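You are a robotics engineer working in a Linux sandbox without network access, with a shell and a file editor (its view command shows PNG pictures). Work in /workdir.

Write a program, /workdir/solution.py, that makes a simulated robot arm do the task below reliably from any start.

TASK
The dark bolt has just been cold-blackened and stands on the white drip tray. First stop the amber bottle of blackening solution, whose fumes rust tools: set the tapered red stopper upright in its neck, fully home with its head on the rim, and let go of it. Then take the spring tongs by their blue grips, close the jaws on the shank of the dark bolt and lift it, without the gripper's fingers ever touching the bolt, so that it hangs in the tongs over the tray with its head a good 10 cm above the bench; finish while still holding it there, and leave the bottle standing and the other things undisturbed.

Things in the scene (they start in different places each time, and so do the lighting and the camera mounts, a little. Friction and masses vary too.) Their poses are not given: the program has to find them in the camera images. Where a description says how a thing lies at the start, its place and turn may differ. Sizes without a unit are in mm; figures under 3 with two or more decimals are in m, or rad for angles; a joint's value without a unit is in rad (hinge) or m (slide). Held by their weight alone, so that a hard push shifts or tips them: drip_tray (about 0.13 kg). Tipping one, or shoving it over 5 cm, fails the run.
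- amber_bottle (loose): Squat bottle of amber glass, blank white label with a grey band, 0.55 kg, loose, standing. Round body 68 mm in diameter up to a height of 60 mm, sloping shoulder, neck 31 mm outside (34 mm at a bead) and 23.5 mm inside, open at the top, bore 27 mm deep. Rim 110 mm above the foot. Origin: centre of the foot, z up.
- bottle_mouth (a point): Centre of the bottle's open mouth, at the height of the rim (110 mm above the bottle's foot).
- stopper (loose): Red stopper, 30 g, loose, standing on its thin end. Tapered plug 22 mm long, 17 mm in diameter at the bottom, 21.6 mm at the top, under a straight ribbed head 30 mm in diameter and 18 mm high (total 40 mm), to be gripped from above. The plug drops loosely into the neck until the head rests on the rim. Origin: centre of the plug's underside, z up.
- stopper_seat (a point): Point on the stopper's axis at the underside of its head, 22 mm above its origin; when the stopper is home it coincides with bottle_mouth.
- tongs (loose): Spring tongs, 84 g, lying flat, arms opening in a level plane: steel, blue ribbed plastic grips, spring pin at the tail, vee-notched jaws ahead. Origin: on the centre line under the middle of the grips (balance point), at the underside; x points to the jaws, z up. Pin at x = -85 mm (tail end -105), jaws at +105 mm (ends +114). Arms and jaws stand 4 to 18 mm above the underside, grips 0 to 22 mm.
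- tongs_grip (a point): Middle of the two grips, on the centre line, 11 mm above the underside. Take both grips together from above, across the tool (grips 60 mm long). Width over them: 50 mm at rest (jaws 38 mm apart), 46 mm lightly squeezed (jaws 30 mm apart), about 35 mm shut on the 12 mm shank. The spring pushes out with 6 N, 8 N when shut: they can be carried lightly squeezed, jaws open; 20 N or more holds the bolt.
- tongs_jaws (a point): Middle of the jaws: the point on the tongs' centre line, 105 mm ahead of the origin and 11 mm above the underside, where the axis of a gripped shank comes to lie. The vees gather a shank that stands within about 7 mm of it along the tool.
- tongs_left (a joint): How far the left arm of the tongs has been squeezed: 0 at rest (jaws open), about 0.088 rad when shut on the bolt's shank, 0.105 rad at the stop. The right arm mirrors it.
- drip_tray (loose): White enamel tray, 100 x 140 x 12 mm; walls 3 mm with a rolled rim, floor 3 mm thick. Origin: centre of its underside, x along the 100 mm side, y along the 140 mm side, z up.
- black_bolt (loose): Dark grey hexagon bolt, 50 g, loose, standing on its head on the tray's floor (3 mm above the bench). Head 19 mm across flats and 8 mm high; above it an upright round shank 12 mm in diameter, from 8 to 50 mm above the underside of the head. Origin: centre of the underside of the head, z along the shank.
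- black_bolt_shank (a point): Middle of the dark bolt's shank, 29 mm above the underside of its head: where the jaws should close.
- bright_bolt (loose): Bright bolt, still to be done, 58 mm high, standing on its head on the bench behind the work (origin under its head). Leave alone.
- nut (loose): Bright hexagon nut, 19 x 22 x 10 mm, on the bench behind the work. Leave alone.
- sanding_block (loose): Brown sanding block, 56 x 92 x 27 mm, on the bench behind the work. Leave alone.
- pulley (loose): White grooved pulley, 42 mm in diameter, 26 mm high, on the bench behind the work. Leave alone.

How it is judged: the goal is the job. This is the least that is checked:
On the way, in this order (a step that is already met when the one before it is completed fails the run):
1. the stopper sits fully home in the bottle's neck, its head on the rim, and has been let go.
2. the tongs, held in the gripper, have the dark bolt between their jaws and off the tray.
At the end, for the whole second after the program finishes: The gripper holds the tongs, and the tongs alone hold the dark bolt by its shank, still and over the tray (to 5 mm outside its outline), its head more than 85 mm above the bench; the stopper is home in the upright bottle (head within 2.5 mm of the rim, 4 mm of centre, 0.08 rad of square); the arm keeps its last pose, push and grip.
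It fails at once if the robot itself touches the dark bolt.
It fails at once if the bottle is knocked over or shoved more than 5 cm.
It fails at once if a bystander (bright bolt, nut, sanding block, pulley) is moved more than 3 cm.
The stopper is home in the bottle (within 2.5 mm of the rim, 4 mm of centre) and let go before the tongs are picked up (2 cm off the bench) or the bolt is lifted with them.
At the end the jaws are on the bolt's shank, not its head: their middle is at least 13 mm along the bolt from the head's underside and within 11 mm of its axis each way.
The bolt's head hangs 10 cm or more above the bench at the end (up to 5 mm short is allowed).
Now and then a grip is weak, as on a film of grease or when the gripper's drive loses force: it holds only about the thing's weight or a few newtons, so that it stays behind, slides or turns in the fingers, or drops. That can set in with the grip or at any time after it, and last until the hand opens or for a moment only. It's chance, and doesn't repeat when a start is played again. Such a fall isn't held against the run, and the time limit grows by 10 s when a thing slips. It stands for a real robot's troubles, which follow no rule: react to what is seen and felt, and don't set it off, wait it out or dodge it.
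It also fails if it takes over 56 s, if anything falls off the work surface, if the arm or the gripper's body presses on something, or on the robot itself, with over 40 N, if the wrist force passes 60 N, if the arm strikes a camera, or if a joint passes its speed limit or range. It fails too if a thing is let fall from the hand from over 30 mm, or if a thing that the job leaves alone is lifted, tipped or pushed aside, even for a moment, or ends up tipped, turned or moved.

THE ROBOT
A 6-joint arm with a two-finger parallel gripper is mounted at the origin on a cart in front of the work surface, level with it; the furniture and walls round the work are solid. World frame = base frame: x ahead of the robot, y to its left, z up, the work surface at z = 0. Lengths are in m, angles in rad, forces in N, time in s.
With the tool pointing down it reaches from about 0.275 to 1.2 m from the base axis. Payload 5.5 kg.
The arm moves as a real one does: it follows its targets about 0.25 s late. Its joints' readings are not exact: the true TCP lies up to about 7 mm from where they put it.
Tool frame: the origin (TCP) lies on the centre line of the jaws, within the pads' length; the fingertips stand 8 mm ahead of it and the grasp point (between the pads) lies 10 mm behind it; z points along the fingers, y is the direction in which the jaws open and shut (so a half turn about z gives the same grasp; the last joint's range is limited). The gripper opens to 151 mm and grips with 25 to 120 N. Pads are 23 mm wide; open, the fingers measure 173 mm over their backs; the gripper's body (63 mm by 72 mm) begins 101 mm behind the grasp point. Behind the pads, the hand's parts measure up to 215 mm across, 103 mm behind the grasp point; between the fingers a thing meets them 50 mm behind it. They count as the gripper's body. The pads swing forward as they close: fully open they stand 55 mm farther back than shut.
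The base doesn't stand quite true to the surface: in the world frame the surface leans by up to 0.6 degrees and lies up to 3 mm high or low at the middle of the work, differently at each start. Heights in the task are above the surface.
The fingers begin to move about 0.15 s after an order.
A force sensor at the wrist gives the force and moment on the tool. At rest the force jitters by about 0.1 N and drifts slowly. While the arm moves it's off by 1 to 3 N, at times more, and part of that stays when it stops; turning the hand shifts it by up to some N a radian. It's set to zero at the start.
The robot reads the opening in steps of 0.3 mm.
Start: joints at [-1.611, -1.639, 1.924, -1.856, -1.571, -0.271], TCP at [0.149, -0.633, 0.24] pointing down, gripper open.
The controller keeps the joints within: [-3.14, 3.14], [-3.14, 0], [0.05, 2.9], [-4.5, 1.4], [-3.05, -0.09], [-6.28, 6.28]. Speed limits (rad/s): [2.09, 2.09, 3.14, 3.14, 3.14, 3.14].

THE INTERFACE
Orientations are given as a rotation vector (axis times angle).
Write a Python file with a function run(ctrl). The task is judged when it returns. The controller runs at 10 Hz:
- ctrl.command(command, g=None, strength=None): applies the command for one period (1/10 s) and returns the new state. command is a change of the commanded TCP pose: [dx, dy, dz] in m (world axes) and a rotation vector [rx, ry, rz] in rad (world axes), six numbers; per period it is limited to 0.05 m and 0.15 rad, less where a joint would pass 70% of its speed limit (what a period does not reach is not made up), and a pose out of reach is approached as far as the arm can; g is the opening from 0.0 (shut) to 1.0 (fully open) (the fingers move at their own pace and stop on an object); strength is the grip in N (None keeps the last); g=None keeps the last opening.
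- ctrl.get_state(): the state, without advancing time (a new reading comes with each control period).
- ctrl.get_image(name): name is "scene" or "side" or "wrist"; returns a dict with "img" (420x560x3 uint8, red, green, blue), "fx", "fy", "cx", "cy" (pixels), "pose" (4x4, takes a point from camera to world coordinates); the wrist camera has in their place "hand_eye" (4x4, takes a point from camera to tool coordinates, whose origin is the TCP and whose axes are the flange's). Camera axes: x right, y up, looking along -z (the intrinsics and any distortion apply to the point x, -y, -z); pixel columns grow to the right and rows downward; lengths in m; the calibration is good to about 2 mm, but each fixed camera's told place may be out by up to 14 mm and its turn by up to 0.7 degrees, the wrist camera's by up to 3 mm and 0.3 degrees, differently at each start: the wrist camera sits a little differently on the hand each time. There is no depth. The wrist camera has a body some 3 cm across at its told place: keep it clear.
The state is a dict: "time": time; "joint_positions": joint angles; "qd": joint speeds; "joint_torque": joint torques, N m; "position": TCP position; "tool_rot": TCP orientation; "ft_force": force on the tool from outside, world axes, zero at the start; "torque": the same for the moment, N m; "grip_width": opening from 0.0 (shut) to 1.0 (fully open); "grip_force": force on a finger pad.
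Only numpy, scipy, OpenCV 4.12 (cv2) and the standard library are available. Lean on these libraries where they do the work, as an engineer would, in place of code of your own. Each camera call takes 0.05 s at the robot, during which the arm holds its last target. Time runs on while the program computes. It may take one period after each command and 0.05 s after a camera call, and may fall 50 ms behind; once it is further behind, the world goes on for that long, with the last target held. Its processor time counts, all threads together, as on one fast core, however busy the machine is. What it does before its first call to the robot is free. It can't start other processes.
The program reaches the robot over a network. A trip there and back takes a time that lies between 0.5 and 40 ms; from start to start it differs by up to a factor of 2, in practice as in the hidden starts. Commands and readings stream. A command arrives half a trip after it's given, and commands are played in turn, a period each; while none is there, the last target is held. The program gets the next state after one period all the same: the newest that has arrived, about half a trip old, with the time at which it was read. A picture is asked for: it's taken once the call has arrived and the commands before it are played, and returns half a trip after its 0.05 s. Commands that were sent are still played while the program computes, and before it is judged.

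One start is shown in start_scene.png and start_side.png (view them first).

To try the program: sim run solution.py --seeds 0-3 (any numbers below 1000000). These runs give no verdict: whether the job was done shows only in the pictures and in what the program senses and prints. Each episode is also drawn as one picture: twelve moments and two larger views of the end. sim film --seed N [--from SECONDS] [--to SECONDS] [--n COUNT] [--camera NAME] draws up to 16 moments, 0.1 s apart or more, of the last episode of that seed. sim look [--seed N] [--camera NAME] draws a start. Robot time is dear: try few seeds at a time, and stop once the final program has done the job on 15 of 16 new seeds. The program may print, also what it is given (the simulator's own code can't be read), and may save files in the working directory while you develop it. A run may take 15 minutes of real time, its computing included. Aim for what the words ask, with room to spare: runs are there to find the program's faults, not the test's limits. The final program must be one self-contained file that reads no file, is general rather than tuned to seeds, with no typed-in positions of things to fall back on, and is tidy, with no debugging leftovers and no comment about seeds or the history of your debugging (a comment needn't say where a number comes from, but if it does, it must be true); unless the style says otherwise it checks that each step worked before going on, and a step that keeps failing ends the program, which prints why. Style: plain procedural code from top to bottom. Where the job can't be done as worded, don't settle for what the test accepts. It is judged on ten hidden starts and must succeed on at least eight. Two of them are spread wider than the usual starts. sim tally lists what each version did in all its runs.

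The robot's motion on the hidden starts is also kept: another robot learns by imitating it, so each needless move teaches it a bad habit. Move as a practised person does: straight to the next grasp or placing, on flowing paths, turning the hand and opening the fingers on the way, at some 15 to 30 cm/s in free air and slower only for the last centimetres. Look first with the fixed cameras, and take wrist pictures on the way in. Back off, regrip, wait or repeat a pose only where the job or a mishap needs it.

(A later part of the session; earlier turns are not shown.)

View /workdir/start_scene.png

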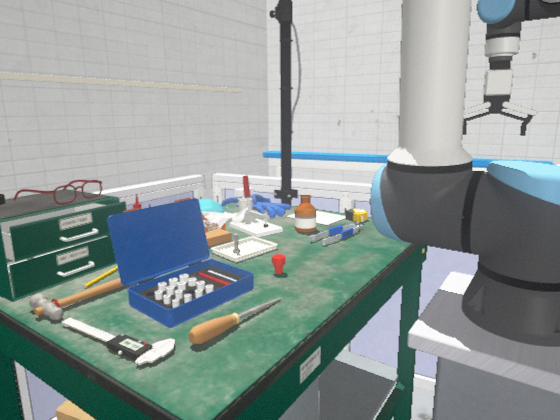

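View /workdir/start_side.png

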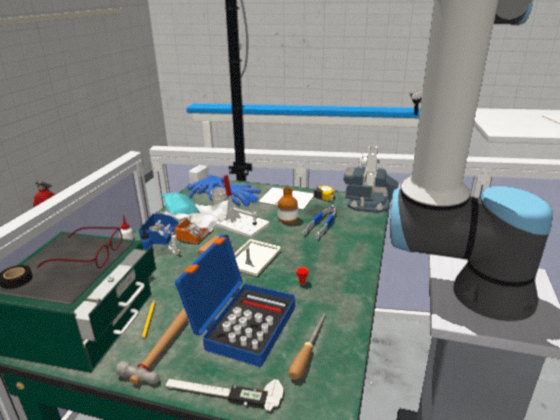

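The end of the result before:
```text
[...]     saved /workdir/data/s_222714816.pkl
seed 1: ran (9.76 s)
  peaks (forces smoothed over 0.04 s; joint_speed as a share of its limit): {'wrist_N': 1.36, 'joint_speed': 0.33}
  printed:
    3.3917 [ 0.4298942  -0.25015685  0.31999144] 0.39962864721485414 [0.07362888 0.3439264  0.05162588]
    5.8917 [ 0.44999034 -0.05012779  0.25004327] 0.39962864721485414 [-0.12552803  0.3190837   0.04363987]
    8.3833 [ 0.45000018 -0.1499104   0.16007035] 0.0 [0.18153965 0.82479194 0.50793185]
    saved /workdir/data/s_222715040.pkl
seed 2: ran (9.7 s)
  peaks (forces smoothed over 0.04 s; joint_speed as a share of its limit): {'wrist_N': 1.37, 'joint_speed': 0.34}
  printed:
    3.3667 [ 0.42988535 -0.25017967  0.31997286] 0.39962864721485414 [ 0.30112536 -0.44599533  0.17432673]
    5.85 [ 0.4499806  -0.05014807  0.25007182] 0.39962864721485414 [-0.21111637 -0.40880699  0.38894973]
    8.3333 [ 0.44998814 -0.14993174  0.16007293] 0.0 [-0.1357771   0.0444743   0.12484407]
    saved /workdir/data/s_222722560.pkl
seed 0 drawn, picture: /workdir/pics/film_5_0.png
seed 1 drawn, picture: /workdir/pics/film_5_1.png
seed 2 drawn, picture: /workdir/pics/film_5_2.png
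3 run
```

```bash
cd /workdir; cat > dev/sheet.py <<'E'
import pickle,sys,cv2,numpy as np
def sheet(ims,cols,out):
    while len(ims)%cols: ims.append(np.zeros_like(ims[0]))
    cv2.imwrite(out,np.vstack([np.hstack(ims[i:i+cols]) for i in range(0,len(ims),cols)]))
if __name__=='__main__':
    L=pickle.load(open(sys.argv[1],'rb'))
    ims=[e[2]['img'][...,::-1].copy() for e in L if e[0]=='img']
    for i,m in enumerate(ims): cv2.putText(m,str(i),(5,20),0,.7,(0,255,255),2)
    print(len(ims))
    idx=eval(sys.argv[2]); sheet([ims[i] for i in idx if i<len(ims)],3,'data/a.png')
E
python3 dev/sheet.py data/s_222714816.pkl "[5,6,7,9,11,13,15,18,21]"; python3 -c "
import pickle
L=pickle.load(open('data/s_222714816.pkl','rb'))
for e in L[:45]:
    if e[0]=='img': print('img',e[2].keys())
    else: print(e[0],e[-1]['time'],e[-1]['position'].round(4),round(e[-1]['grip_width'],3), e[1][:3].round(4) if e[0]=='cmd' else '')
"
```

View /workdir/data/a.png

View /workdir/pics/film_5_1.png

```text
22
state 0.0 [ 0.1487 -0.6328  0.24  ] 0.999 
img dict_keys(['img', 'fx', 'fy', 'cx', 'cy', 'pose'])
img dict_keys(['img', 'fx', 'fy', 'cx', 'cy', 'pose'])
cmd 0.2167 [ 0.1488 -0.6327  0.24  ] 0.999 [0.0017 0.0023 0.0005]
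cmd 0.3167 [ 0.1493 -0.632   0.2402] 0.977 [0.0049 0.0066 0.0014]
cmd 0.4167 [ 0.1513 -0.6292  0.2407] 0.899 [0.0077 0.0105 0.0022]
img dict_keys(['img', 'fx', 'fy', 'cx', 'cy', 'hand_eye'])
state 0.4833 [ 0.1538 -0.6258  0.2414] 0.833 
cmd 0.5833 [ 0.158  -0.6201  0.2427] 0.718 [0.0103 0.0139 0.0029]
cmd 0.6833 [ 0.1637 -0.6126  0.2442] 0.583 [0.0125 0.017  0.0035]
cmd 0.7833 [ 0.172  -0.6014  0.2466] 0.472 [0.0144 0.0196 0.0041]
img dict_keys(['img', 'fx', 'fy', 'cx', 'cy', 'hand_eye'])
state 0.85 [ 0.1791 -0.5921  0.2487] 0.405 
cmd 0.95 [ 0.189  -0.5787  0.2516] 0.4 [0.016  0.0217 0.0045]
cmd 1.05 [ 0.1996 -0.5644  0.2546] 0.4 [0.0172 0.0234 0.0049]
cmd 1.15 [ 0.213  -0.5467  0.2583] 0.4 [0.0182 0.0247 0.0052]
img dict_keys(['img', 'fx', 'fy', 'cx', 'cy', 'hand_eye'])
state 1.2167 [ 0.2232 -0.5332  0.2613] 0.4 
cmd 1.3167 [ 0.2368 -0.5147  0.2652] 0.4 [0.0188 0.0256 0.0053]
cmd 1.4167 [ 0.2503 -0.4965  0.2689] 0.4 [0.0191 0.026  0.0054]
cmd 1.5167 [ 0.2662 -0.4753  0.2733] 0.4 [0.0191 0.026  0.0054]
img dict_keys(['img', 'fx', 'fy', 'cx', 'cy', 'hand_eye'])
state 1.575 [ 0.2763 -0.4619  0.2762] 0.4 
cmd 1.675 [ 0.2918 -0.4409  0.2806] 0.4 [0.0188 0.0256 0.0053]
cmd 1.775 [ 0.3064 -0.4208  0.2847] 0.4 [0.0182 0.0247 0.0052]
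cmd 1.875 [ 0.3225 -0.3992  0.2892] 0.4 [0.0172 0.0234 0.0049]
img dict_keys(['img', 'fx', 'fy', 'cx', 'cy', 'hand_eye'])
state 1.9333 [ 0.3323 -0.386   0.2919] 0.4 
cmd 2.0333 [ 0.3469 -0.3659  0.2962] 0.4 [0.016  0.0217 0.0045]
cmd 2.1333 [ 0.3601 -0.3476  0.2999] 0.4 [0.0144 0.0196 0.0041]
cmd 2.2333 [ 0.3737 -0.329   0.3037] 0.4 [0.0125 0.017  0.0035]
img dict_keys(['img', 'fx', 'fy', 'cx', 'cy', 'hand_eye'])
state 2.3 [ 0.3827 -0.3167  0.3063] 0.4 
cmd 2.4 [ 0.3937 -0.3013  0.3095] 0.4 [0.0103 0.0139 0.0029]
cmd 2.5 [ 0.4028 -0.2884  0.3121] 0.4 [0.0077 0.0105 0.0022]
cmd 2.6 [ 0.4114 -0.2764  0.3146] 0.4 [0.0049 0.0066 0.0014]
img dict_keys(['img', 'fx', 'fy', 'cx', 'cy', 'hand_eye'])
state 2.6667 [ 0.4165 -0.2694  0.3161] 0.4 
cmd 2.7667 [ 0.4221 -0.2614  0.3178] 0.4 [0.0017 0.0023 0.0005]
cmd 2.8667 [ 0.4258 -0.2562  0.3188] 0.4 [0. 0. 0.]
cmd 2.9667 [ 0.4279 -0.2531  0.3194] 0.4 [0. 0. 0.]
cmd 3.0667 [ 0.429  -0.2515  0.3197] 0.4 [0. 0. 0.]
cmd 3.1667 [ 0.4295 -0.2507  0.3199] 0.4 [0. 0. 0.]
cmd 3.2667 [ 0.4298 -0.2503  0.32  ] 0.4 [0. 0. 0.]
cmd 3.3667 [ 0.4299 -0.2501  0.32  ] 0.4 [0. 0. 0.]
```

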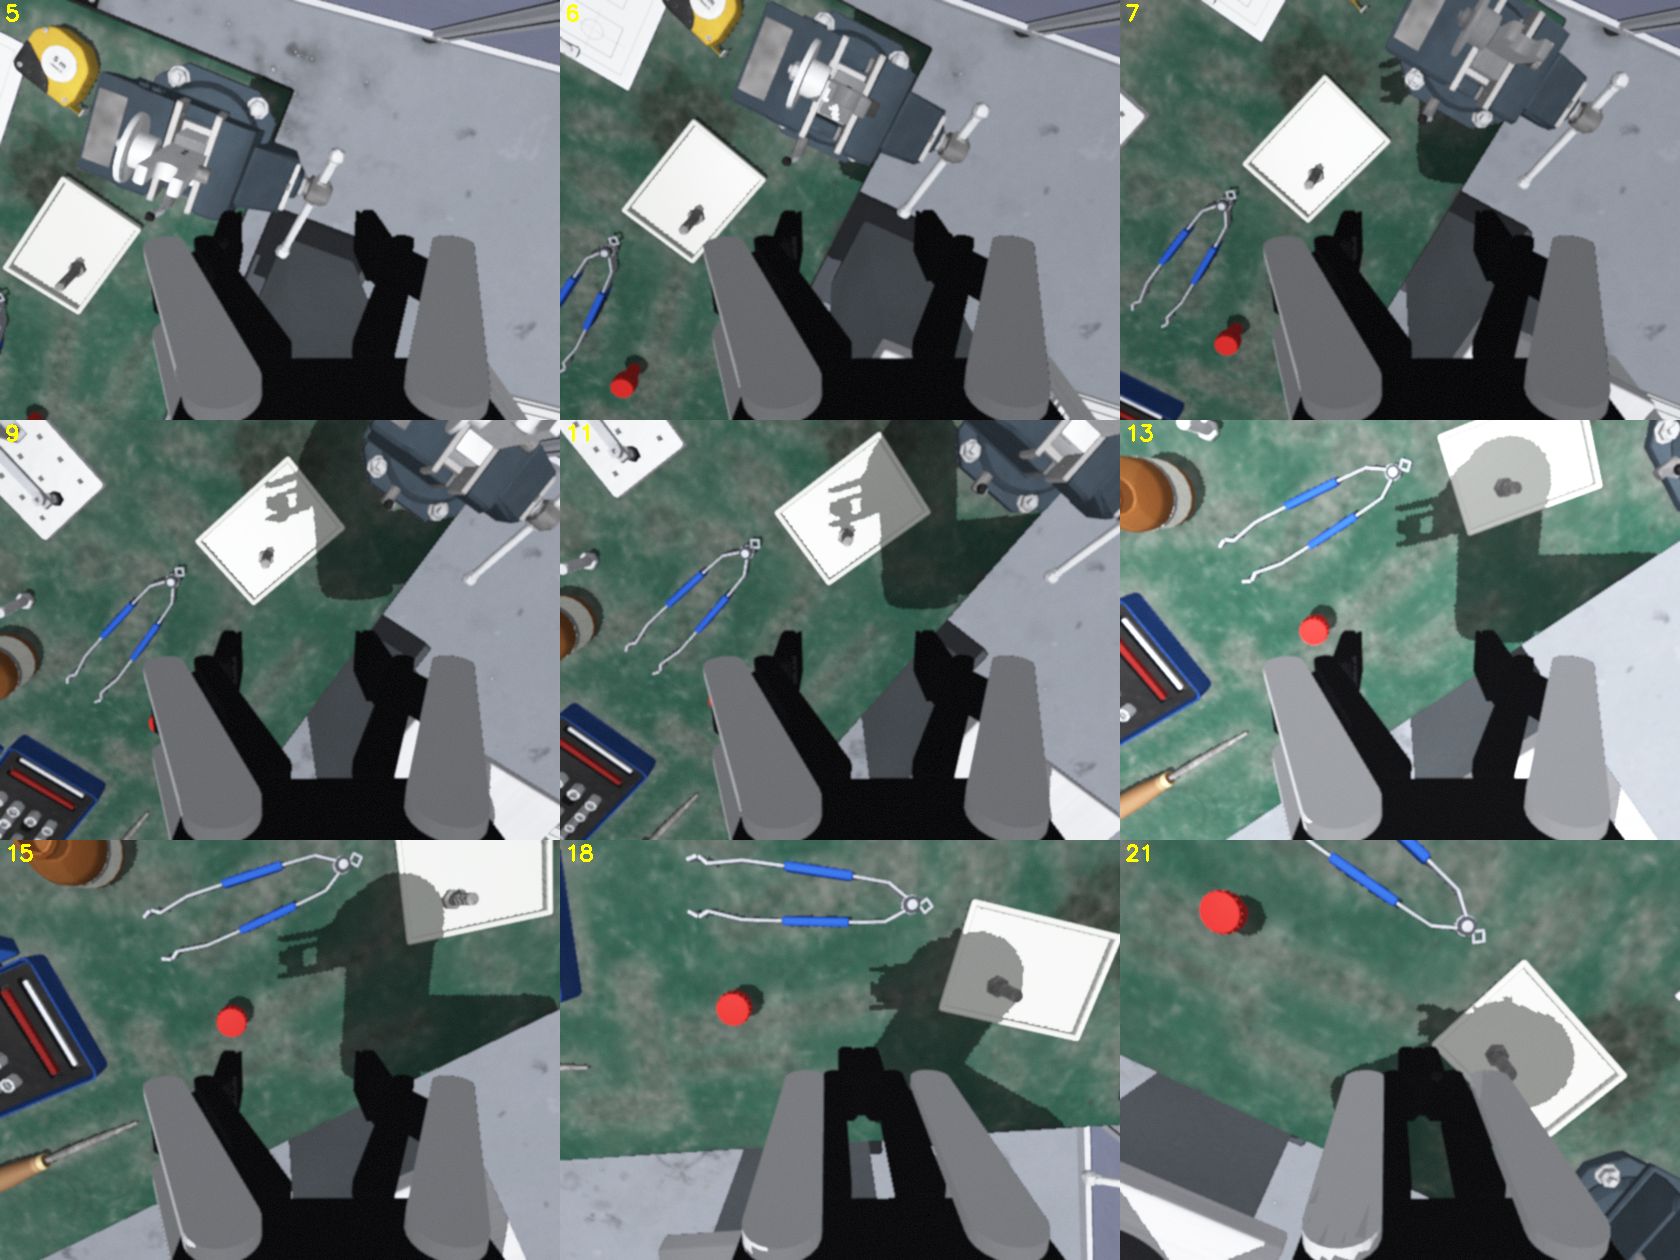

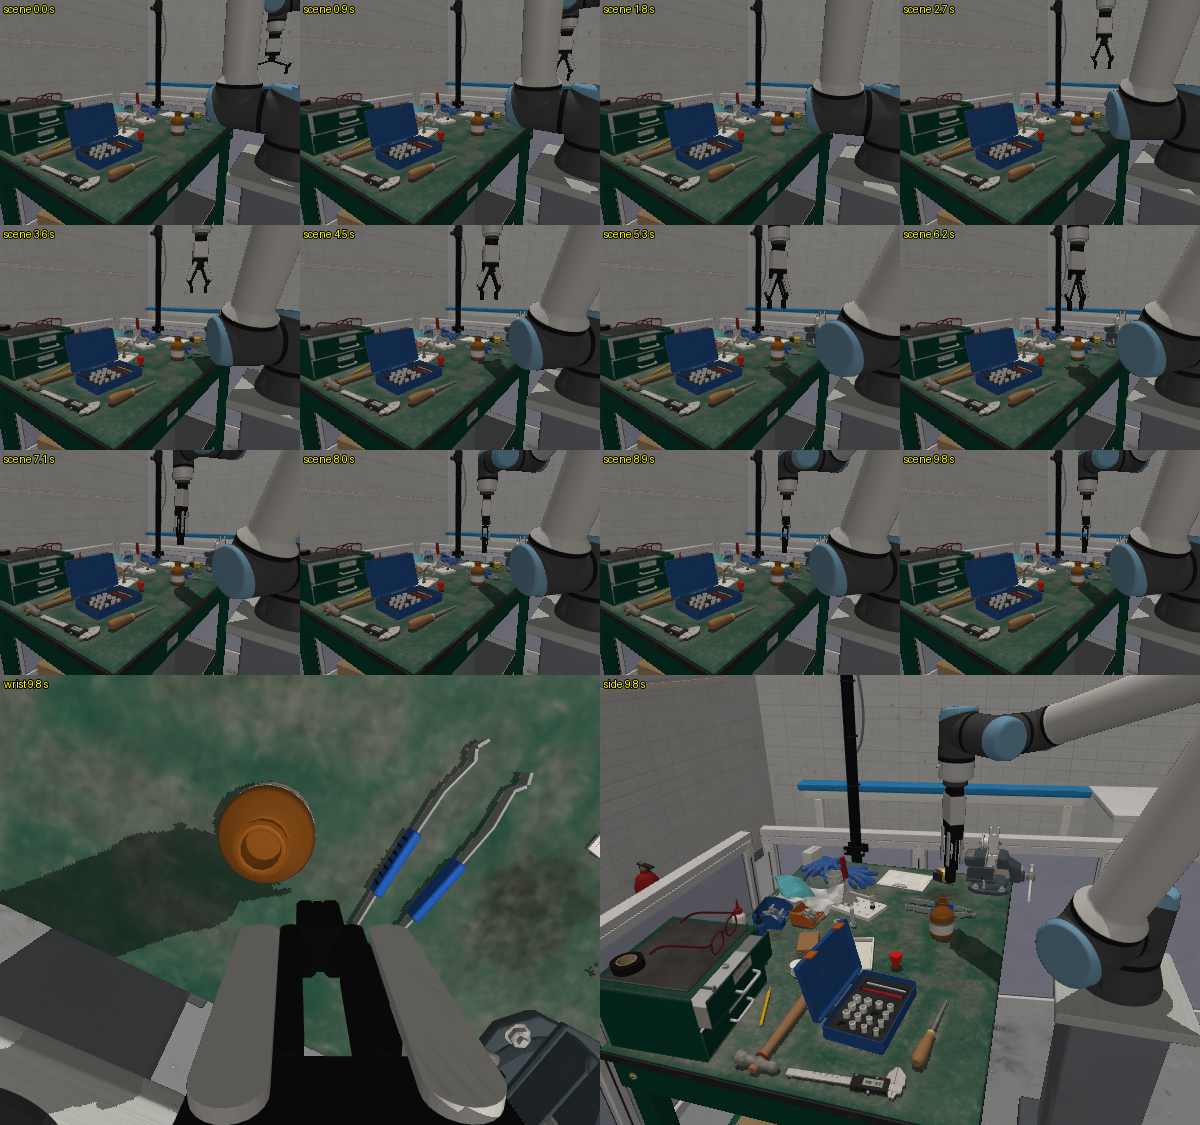

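```bash
cd /workdir; python3 dev/sheet.py data/s_222715040.pkl "[7,9,11,13,15,17,18,19,21]"; cp data/a.png data/b.png; python3 dev/sheet.py data/s_222722560.pkl "[7,9,11,13,15,17,18,19,21]"
```

View /workdir/data/b.png

View /workdir/data/a.png

```text
22
22
```

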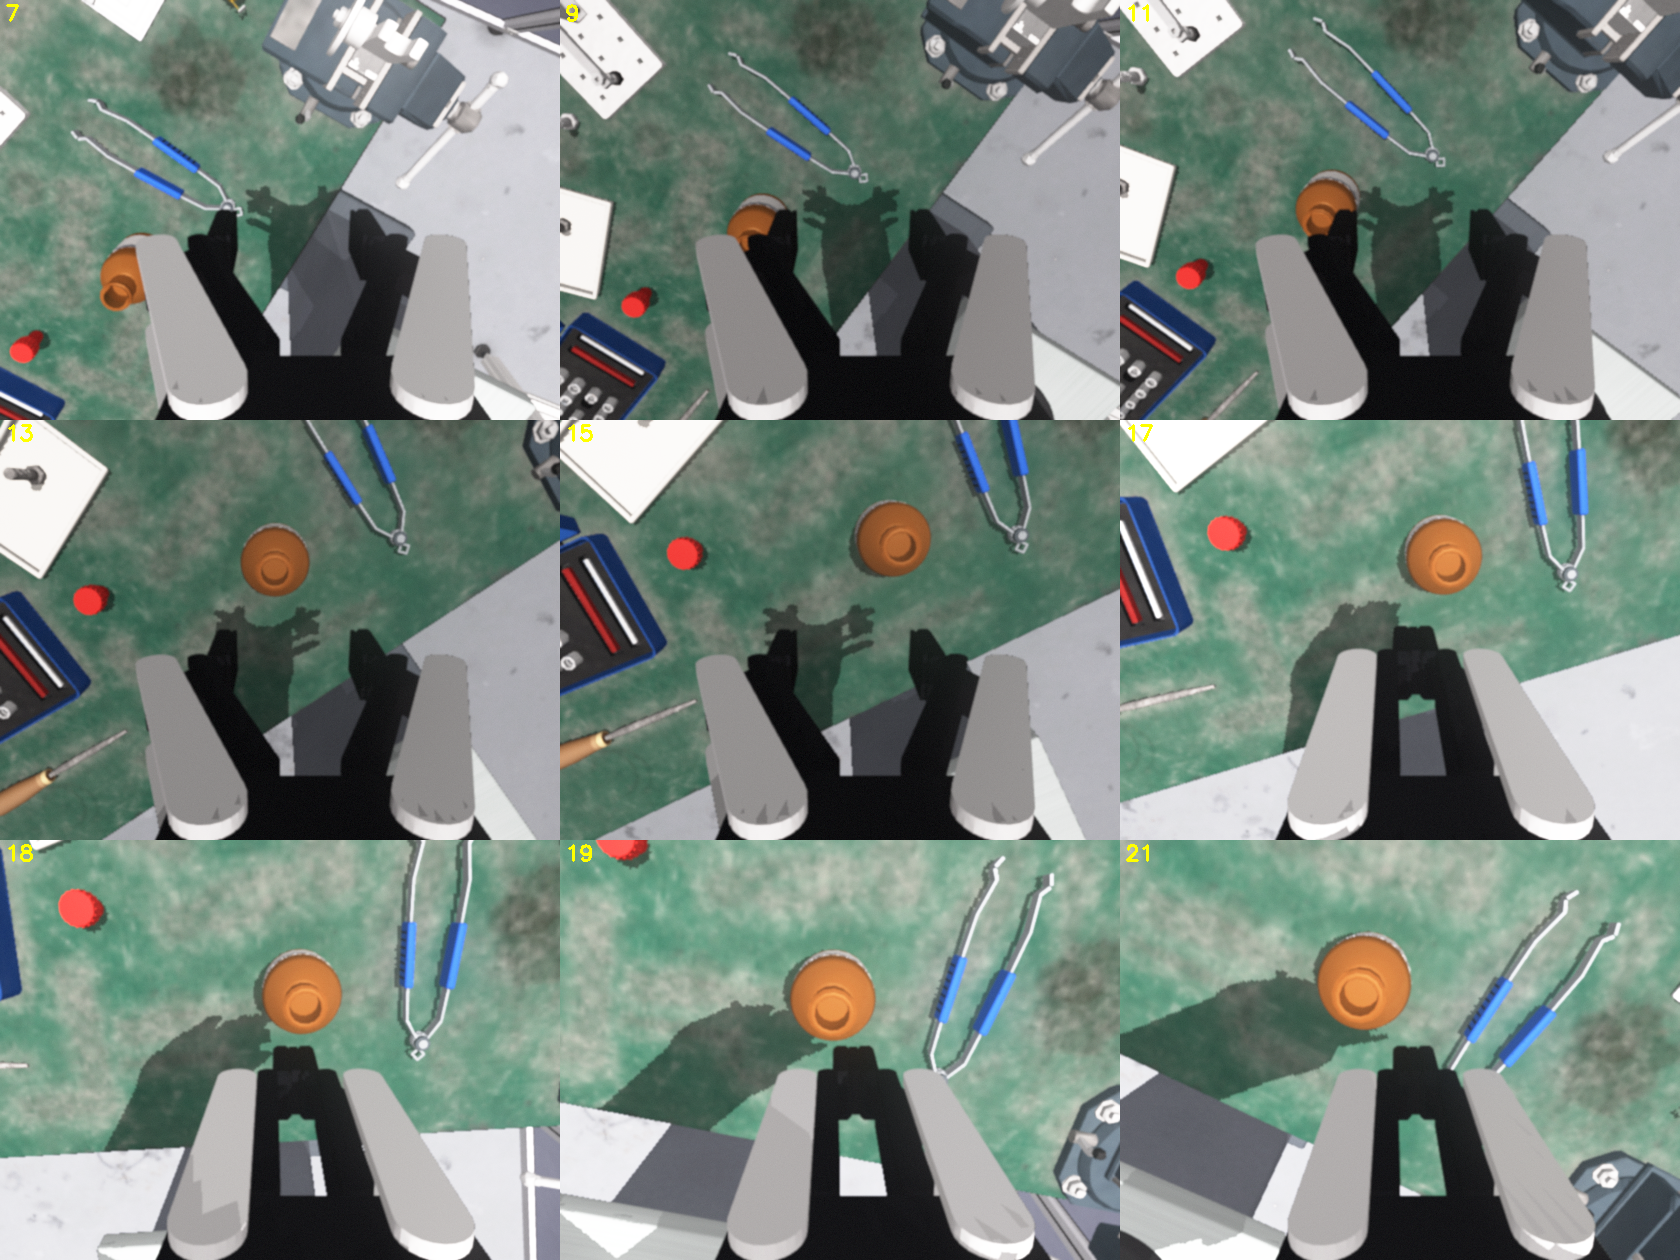

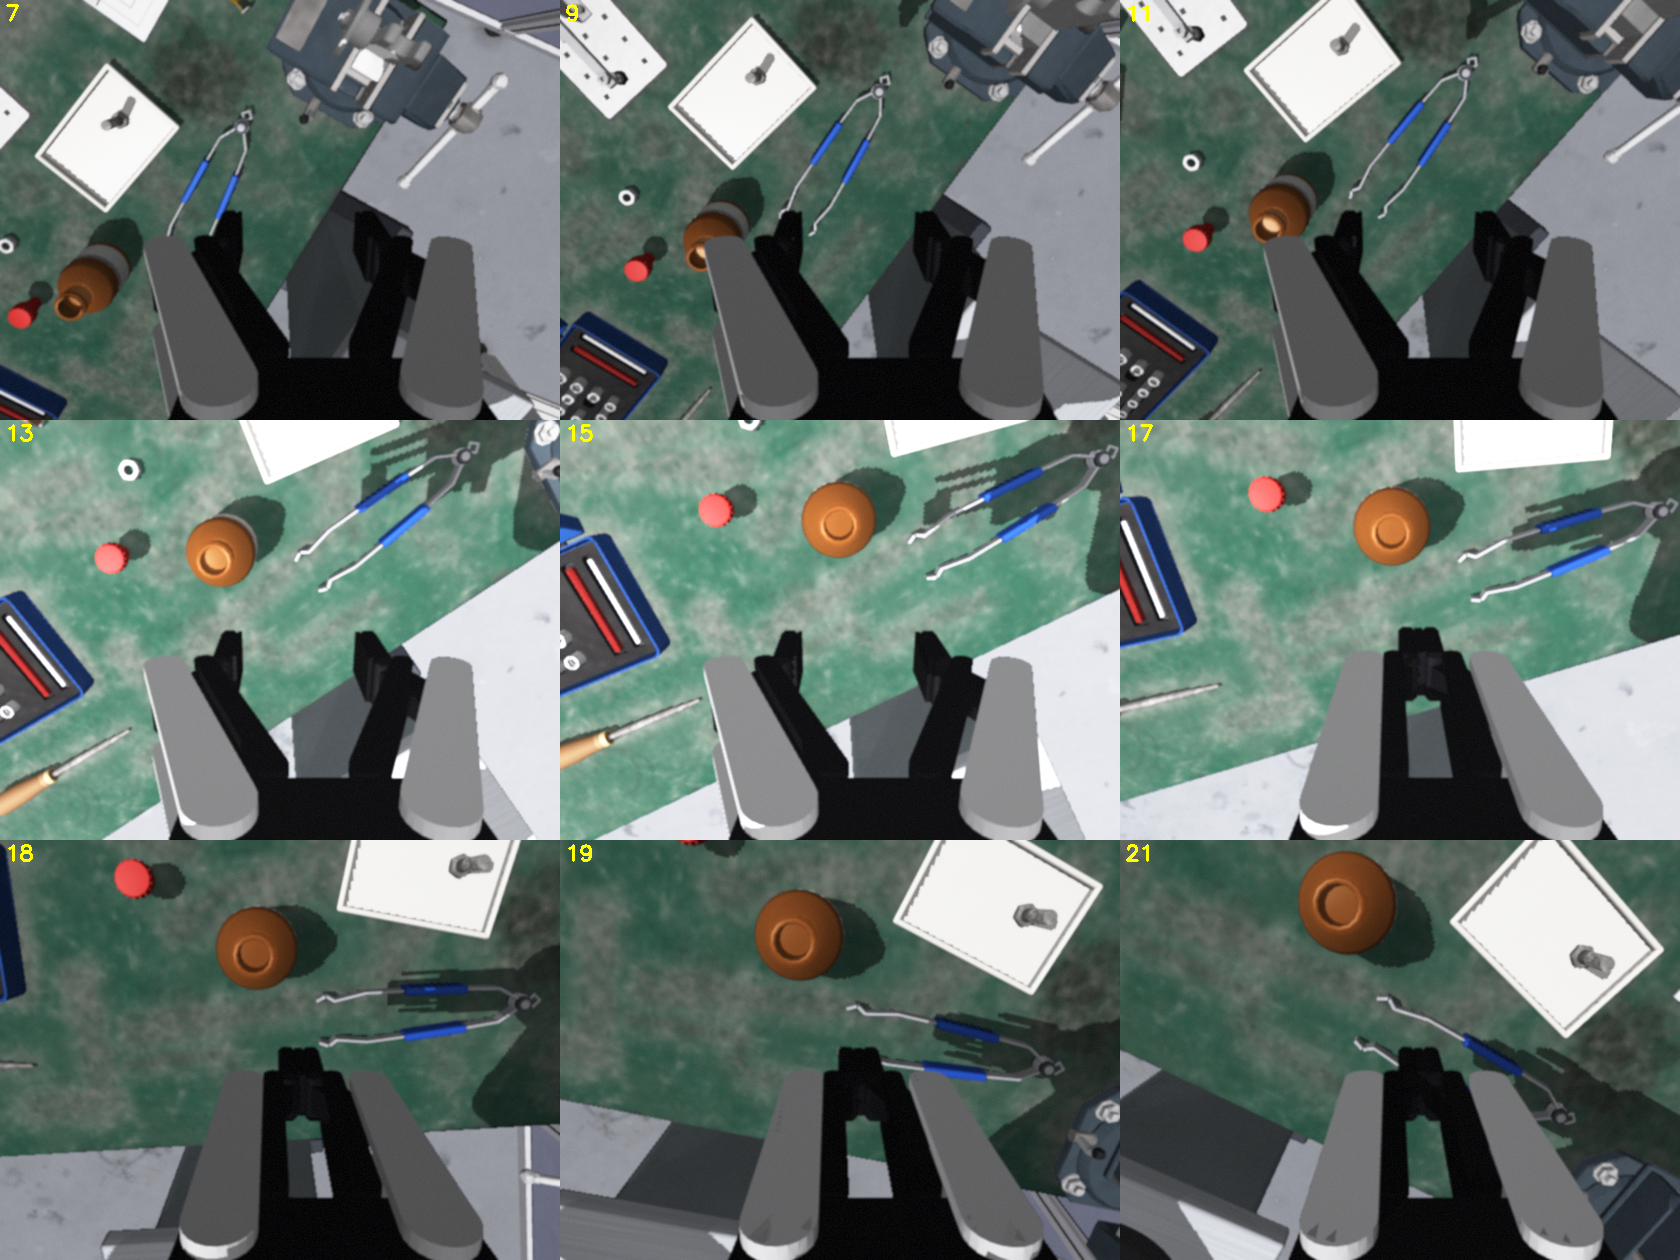

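```bash
cd /workdir; rm -f /tmp/looks; for s in $(seq 5 24); do sim look --seed $s --camera side | awk '{print $2}' >> /tmp/looks; done; python3 -c "
import cv2,sys;sys.path.insert(0,'dev')
from sheet import sheet
ims=[cv2.resize(cv2.imread(f.strip())[160:320,170:410],None,fx=1.75,fy=1.75,interpolation=cv2.INTER_CUBIC) for f in open('/tmp/looks')]
for i,m in enumerate(ims): cv2.putText(m,str(i+5),(5,20),0,.7,(0,255,255),2)
sheet(ims,4,'data/a.png')"
cat > dev/ba.py <<'E'
import pickle,sys,cv2,numpy as np
from scipy.spatial.transform import Rotation as R, Slerp
from scipy.optimize import least_squares
from scipy.interpolate import CubicSpline
def load(f):
    L=pickle.load(open(f,'rb')); S={}; I=[]
    for i,e in enumerate(L):
        if e[0]!='img': S[e[-1]['time']]=e[-1]
        elif e[1]=='wrist': I.append((e[2],L[i-1][-1]['time'],L[i+1][-1]['time']))
    t=sorted(S); return CubicSpline(t,[S[k]['position'] for k in t]),Slerp(t,R.from_rotvec([S[k]['tool_rot'] for k in t])),I,t
for f in sys.argv[1:]:
    P,Q,I,ts=load(f); I=I[4:]
    c=I[0][0]; sift=cv2.SIFT_create(contrastThreshold=0.01)
    def pose(k,x):
        t=min(I[k][2]+x[0],ts[-1]); T=np.eye(4); T[:3,:3]=Q(t).as_matrix(); T[:3,3]=P(t)
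        D=np.eye(4); D[:3,:3]=R.from_rotvec(x[1:4]).as_matrix(); D[:3,3]=x[4:7]
        return T@c['hand_eye']@D
    def bp(k,uv,x):
        T=pose(k,x); n=np.c_[(uv[:,0]-c['cx'])/c['fx'],(uv[:,1]-c['cy'])/c['fy']]
        r2=(n**2).sum(1,keepdims=True); n=n*(1-x[10]*r2)*(1+x[11])
        d=np.c_[n[:,0],-n[:,1],-np.ones(len(n))]@T[:3,:3].T
        N=np.array([x[8],x[9],1]); s=(x[7]-N@(T[:3,3]-[.5,-.1,0]))/(d@N)
        return (T[:3,3]+d*s[:,None])[:,:2]
    F=[]
    for im,_,_ in I:
        h=cv2.cvtColor(cv2.GaussianBlur(im['img'],(0,0),3),cv2.COLOR_RGB2HSV)
        m=((h[...,0]>50)&(h[...,0]<90)&(h[...,1]>30)).astype(np.uint8); m=cv2.erode(m,np.ones((11,11)))
        k,d=sift.detectAndCompute(cv2.cvtColor(im['img'],cv2.COLOR_RGB2GRAY),m); F.append((np.array([p.pt for p in k]),d))
    M=[]; x0=np.zeros(12)
    for a in range(len(I)):
        for b in range(a+1,len(I)):
            ms=[m for m,n in cv2.BFMatcher().knnMatch(F[a][1],F[b][1],2) if m.distance<.7*n.distance]
            if not ms: continue
            A=F[a][0][[m.queryIdx for m in ms]]-.25;B=F[b][0][[m.trainIdx for m in ms]]-.25
            ok=np.linalg.norm(bp(a,A,x0)-bp(b,B,x0),axis=1)<.015
            if ok.sum()>5: M.append((a,b,A[ok][:40],B[ok][:40]))
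    sg=np.array([.1,.005,.005,.005,.003,.003,.003,.01,.01,.01,.3,.003])
    def res(x): return np.concatenate([(bp(a,A,x)-bp(b,B,x)).ravel()*1000 for a,b,A,B in M]+[x/sg*2])
    r=least_squares(res,x0,loss='soft_l1',f_scale=.5,x_scale=sg)
    print(f,len(M),np.median(abs(res(x0))),np.median(abs(r.fun)),r.x.round(4))
    print([round(i[2]-i[1],4) for i in I])
E
python3 dev/ba.py data/s_*
```

View /workdir/data/a.png

```text
data/s_222714816.pkl 99 4.757199063953207 0.32603744326061 [-0.0573 -0.0032  0.0029 -0.0008 -0.0001  0.0038  0.0001  0.006  -0.0134
 -0.0132 -0.0053  0.0021]
[0.0583, 0.0667, 0.0667, 0.0666, 0.0584, 0.0583, 0.0667, 0.0666, 0.0667, 0.0583, 0.0584, 0.0583, 0.0667, 0.0666, 0.0667, 0.0583]
data/s_222715040.pkl 110 4.1483355482328506 0.21537816132397025 [-0.0495 -0.0005  0.0036 -0.001   0.0024  0.0018  0.      0.005   0.0024
  0.0023 -0.0015  0.0043]
[0.0666, 0.0667, 0.0667, 0.0666, 0.0667, 0.0667, 0.0666, 0.0667, 0.0667, 0.0666, 0.0667, 0.0667, 0.0583, 0.0667, 0.0666, 0.0667]
data/s_222722560.pkl 104 4.582387335707872 0.42424420996814427 [-0.0601 -0.0016  0.0057  0.0037  0.0001  0.0022  0.      0.0043 -0.0096
 -0.011  -0.0077  0.0077]
[0.0584, 0.0666, 0.0584, 0.0666, 0.0667, 0.0583, 0.0667, 0.0667, 0.0583, 0.0667, 0.0666, 0.0584, 0.0666, 0.0667, 0.0583, 0.0667]
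```

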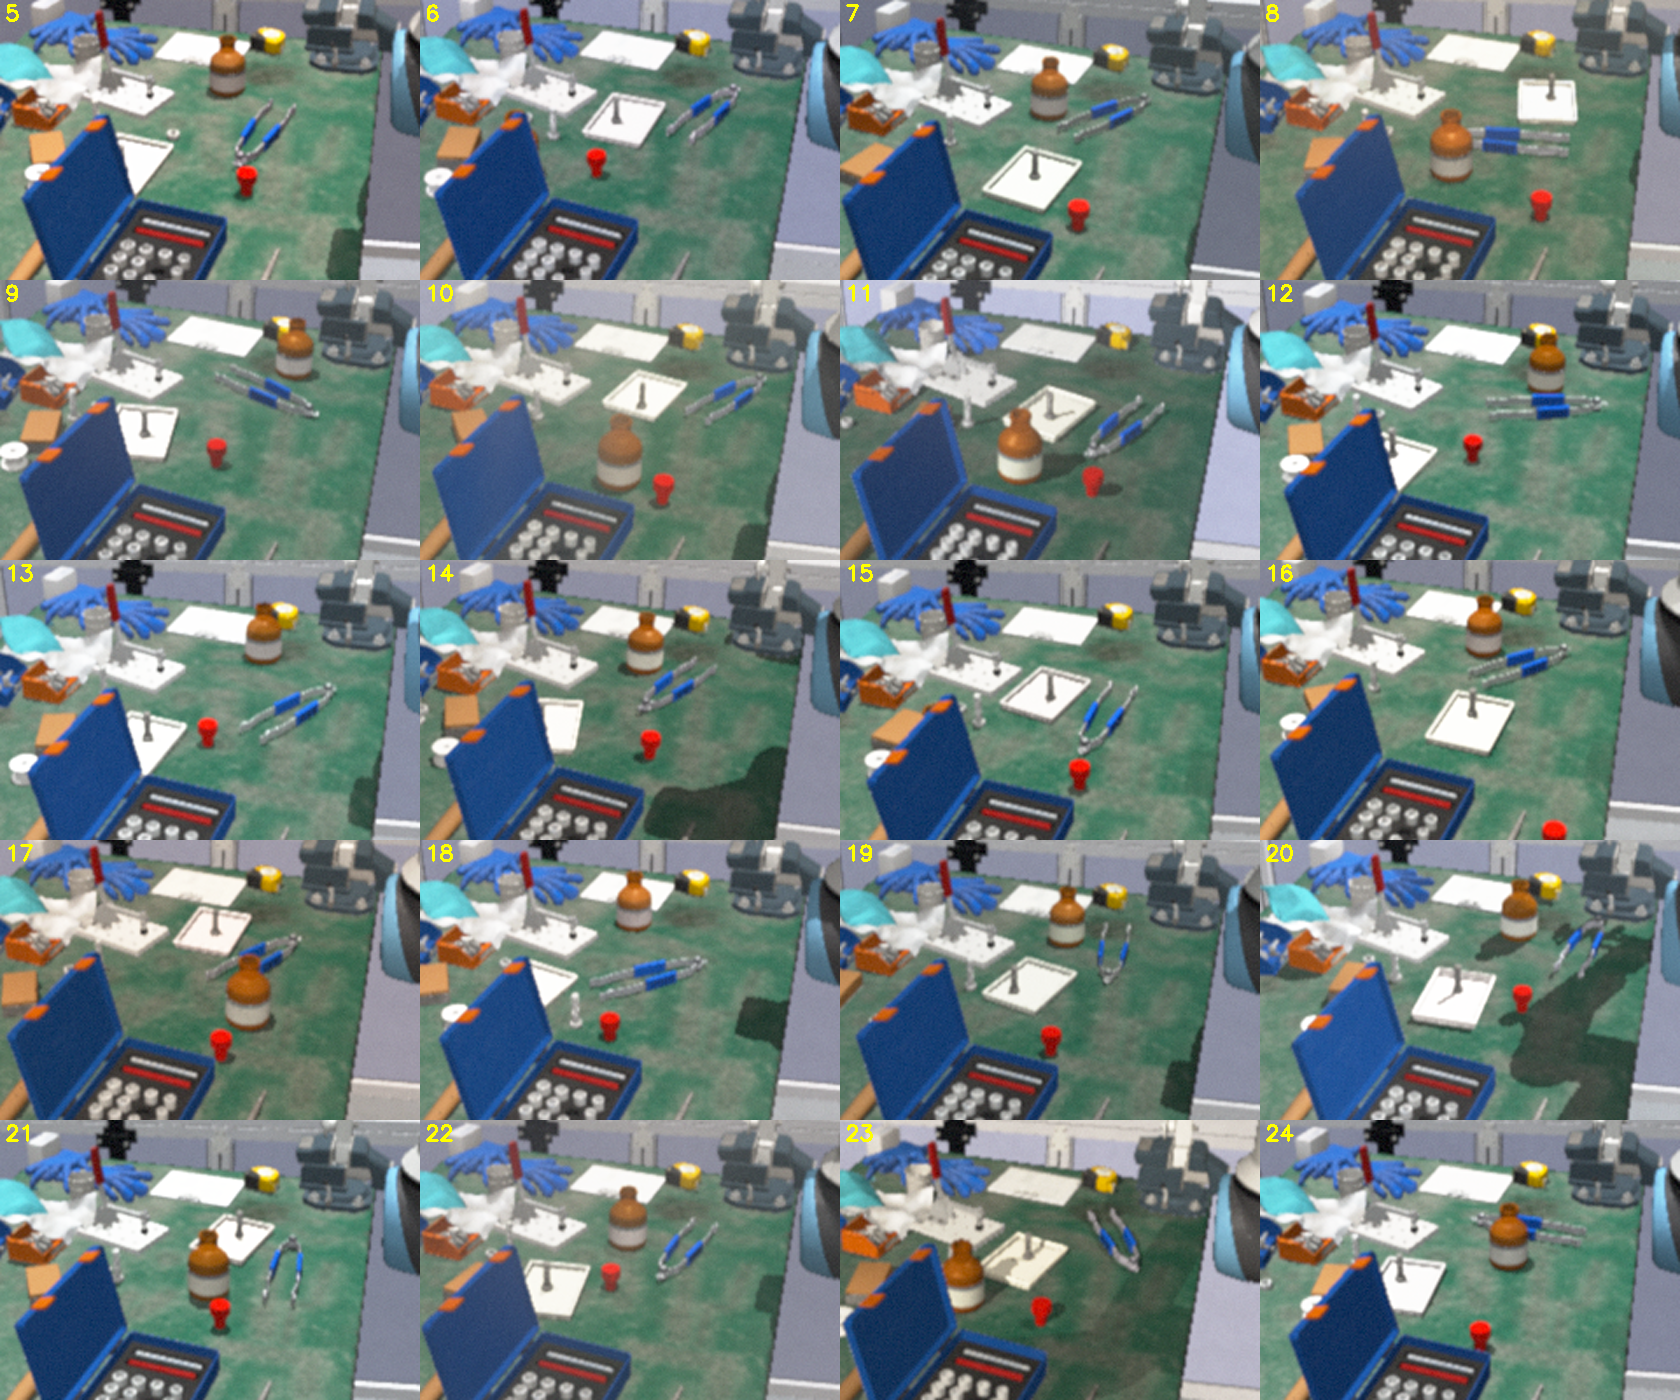

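```bash
cd /workdir; cat > dev/ortho.py <<'E'
import pickle,sys,cv2,numpy as np
sys.path.insert(0,'dev'); a=sys.argv; sys.argv=a[:1]
from ba import load,R
from sheet import sheet
X={'data/s_222714816.pkl':[-0.0573,-0.0032,0.0029,-0.0008,-0.0001,0.0038,0.0001,0.006,-0.0134,-0.0132,0,0.0021],
'data/s_222715040.pkl':[-0.0495,-0.0005,0.0036,-0.001,0.0024,0.0018,0.,0.005,0.0024,0.0023,0,0.0043]}
def view(f,k):
    P,Q,I,ts=load(f); x=np.array(X[f]); c,_,t=I[k-2]; t=t+x[0]
    T=np.eye(4); T[:3,:3]=Q(t).as_matrix(); T[:3,3]=P(t)
    D=np.eye(4); D[:3,:3]=R.from_rotvec(x[1:4]).as_matrix(); D[:3,3]=x[4:7]
    return c,T@c['hand_eye']@D,x
def bp(c,T,x,u,v,h):
    d=T[:3,:3]@np.array([(u-c['cx'])/c['fx']*(1+x[11]),-(v-c['cy'])/c['fy']*(1+x[11]),-1]); N=np.array([x[8],x[9],1])
    return T[:3,3]+d*(x[7]+h-N@(T[:3,3]-[.5,-.1,0]))/(d@N)
out=[]
for f,k,g,pin in [('data/s_222714816.pkl',18,(256,56),(352,64)),('data/s_222715040.pkl',19,(412,157),(380,233))]:
    c,T,x=view(f,k); o=bp(c,T,x,*g,.02); p=bp(c,T,x,*pin,.02); e=(o-p)/np.linalg.norm(o-p); o=p+e*.085; n=np.cross([0,0,1],e)
    u,v=np.meshgrid(np.arange(-120,130,1/6),np.arange(40,-40,-1/6)); W=o+u[...,None]*e/1000+v[...,None]*n/1000
    C=(W-T[:3,3])@T[:3,:3]/np.array([1+x[11],1+x[11],1])
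    im=cv2.remap(c['img'][...,::-1].copy(),(c['cx']+c['fx']*C[...,0]/-C[...,2]).astype('f'),(c['cy']-c['fy']*C[...,1]/-C[...,2]).astype('f'),cv2.INTER_CUBIC)
    for i in range(-120,130,10): cv2.line(im,((i+120)*6,0),((i+120)*6,480),(0,0,0),1); cv2.putText(im,str(i),((i+120)*6,12),0,.4,(0,255,255))
    for i in range(-40,40,10): cv2.line(im,(0,(40-i)*6),(1500,(40-i)*6),(0,0,0),1); cv2.putText(im,str(i),(0,(40-i)*6),0,.4,(0,255,255))
    out.append(im)
sheet(out,1,'data/a.png')
def crop(f,k,u,v,r=55):
    L=pickle.load(open(f,'rb')); im=[e[2]['img'][...,::-1] for e in L if e[0]=='img'][k]
    return cv2.resize(cv2.getRectSubPix(im.copy(),(2*r,2*r),(u,v)),(400,400),interpolation=cv2.INTER_CUBIC)
A,B,C='data/s_222714816.pkl','data/s_222715040.pkl','data/s_222722560.pkl'
sheet([crop(B,21,244,142),crop(C,21,226,62),crop(C,7,92,280),crop(B,1,317,228,20),crop(C,21,472,120,35),crop(A,21,380,220,35),crop(A,15,458,58,35),crop(A,21,103,72,35)],4,'data/b.png')
E
python3 dev/ortho.py
```

View /workdir/data/a.png

View /workdir/data/b.png

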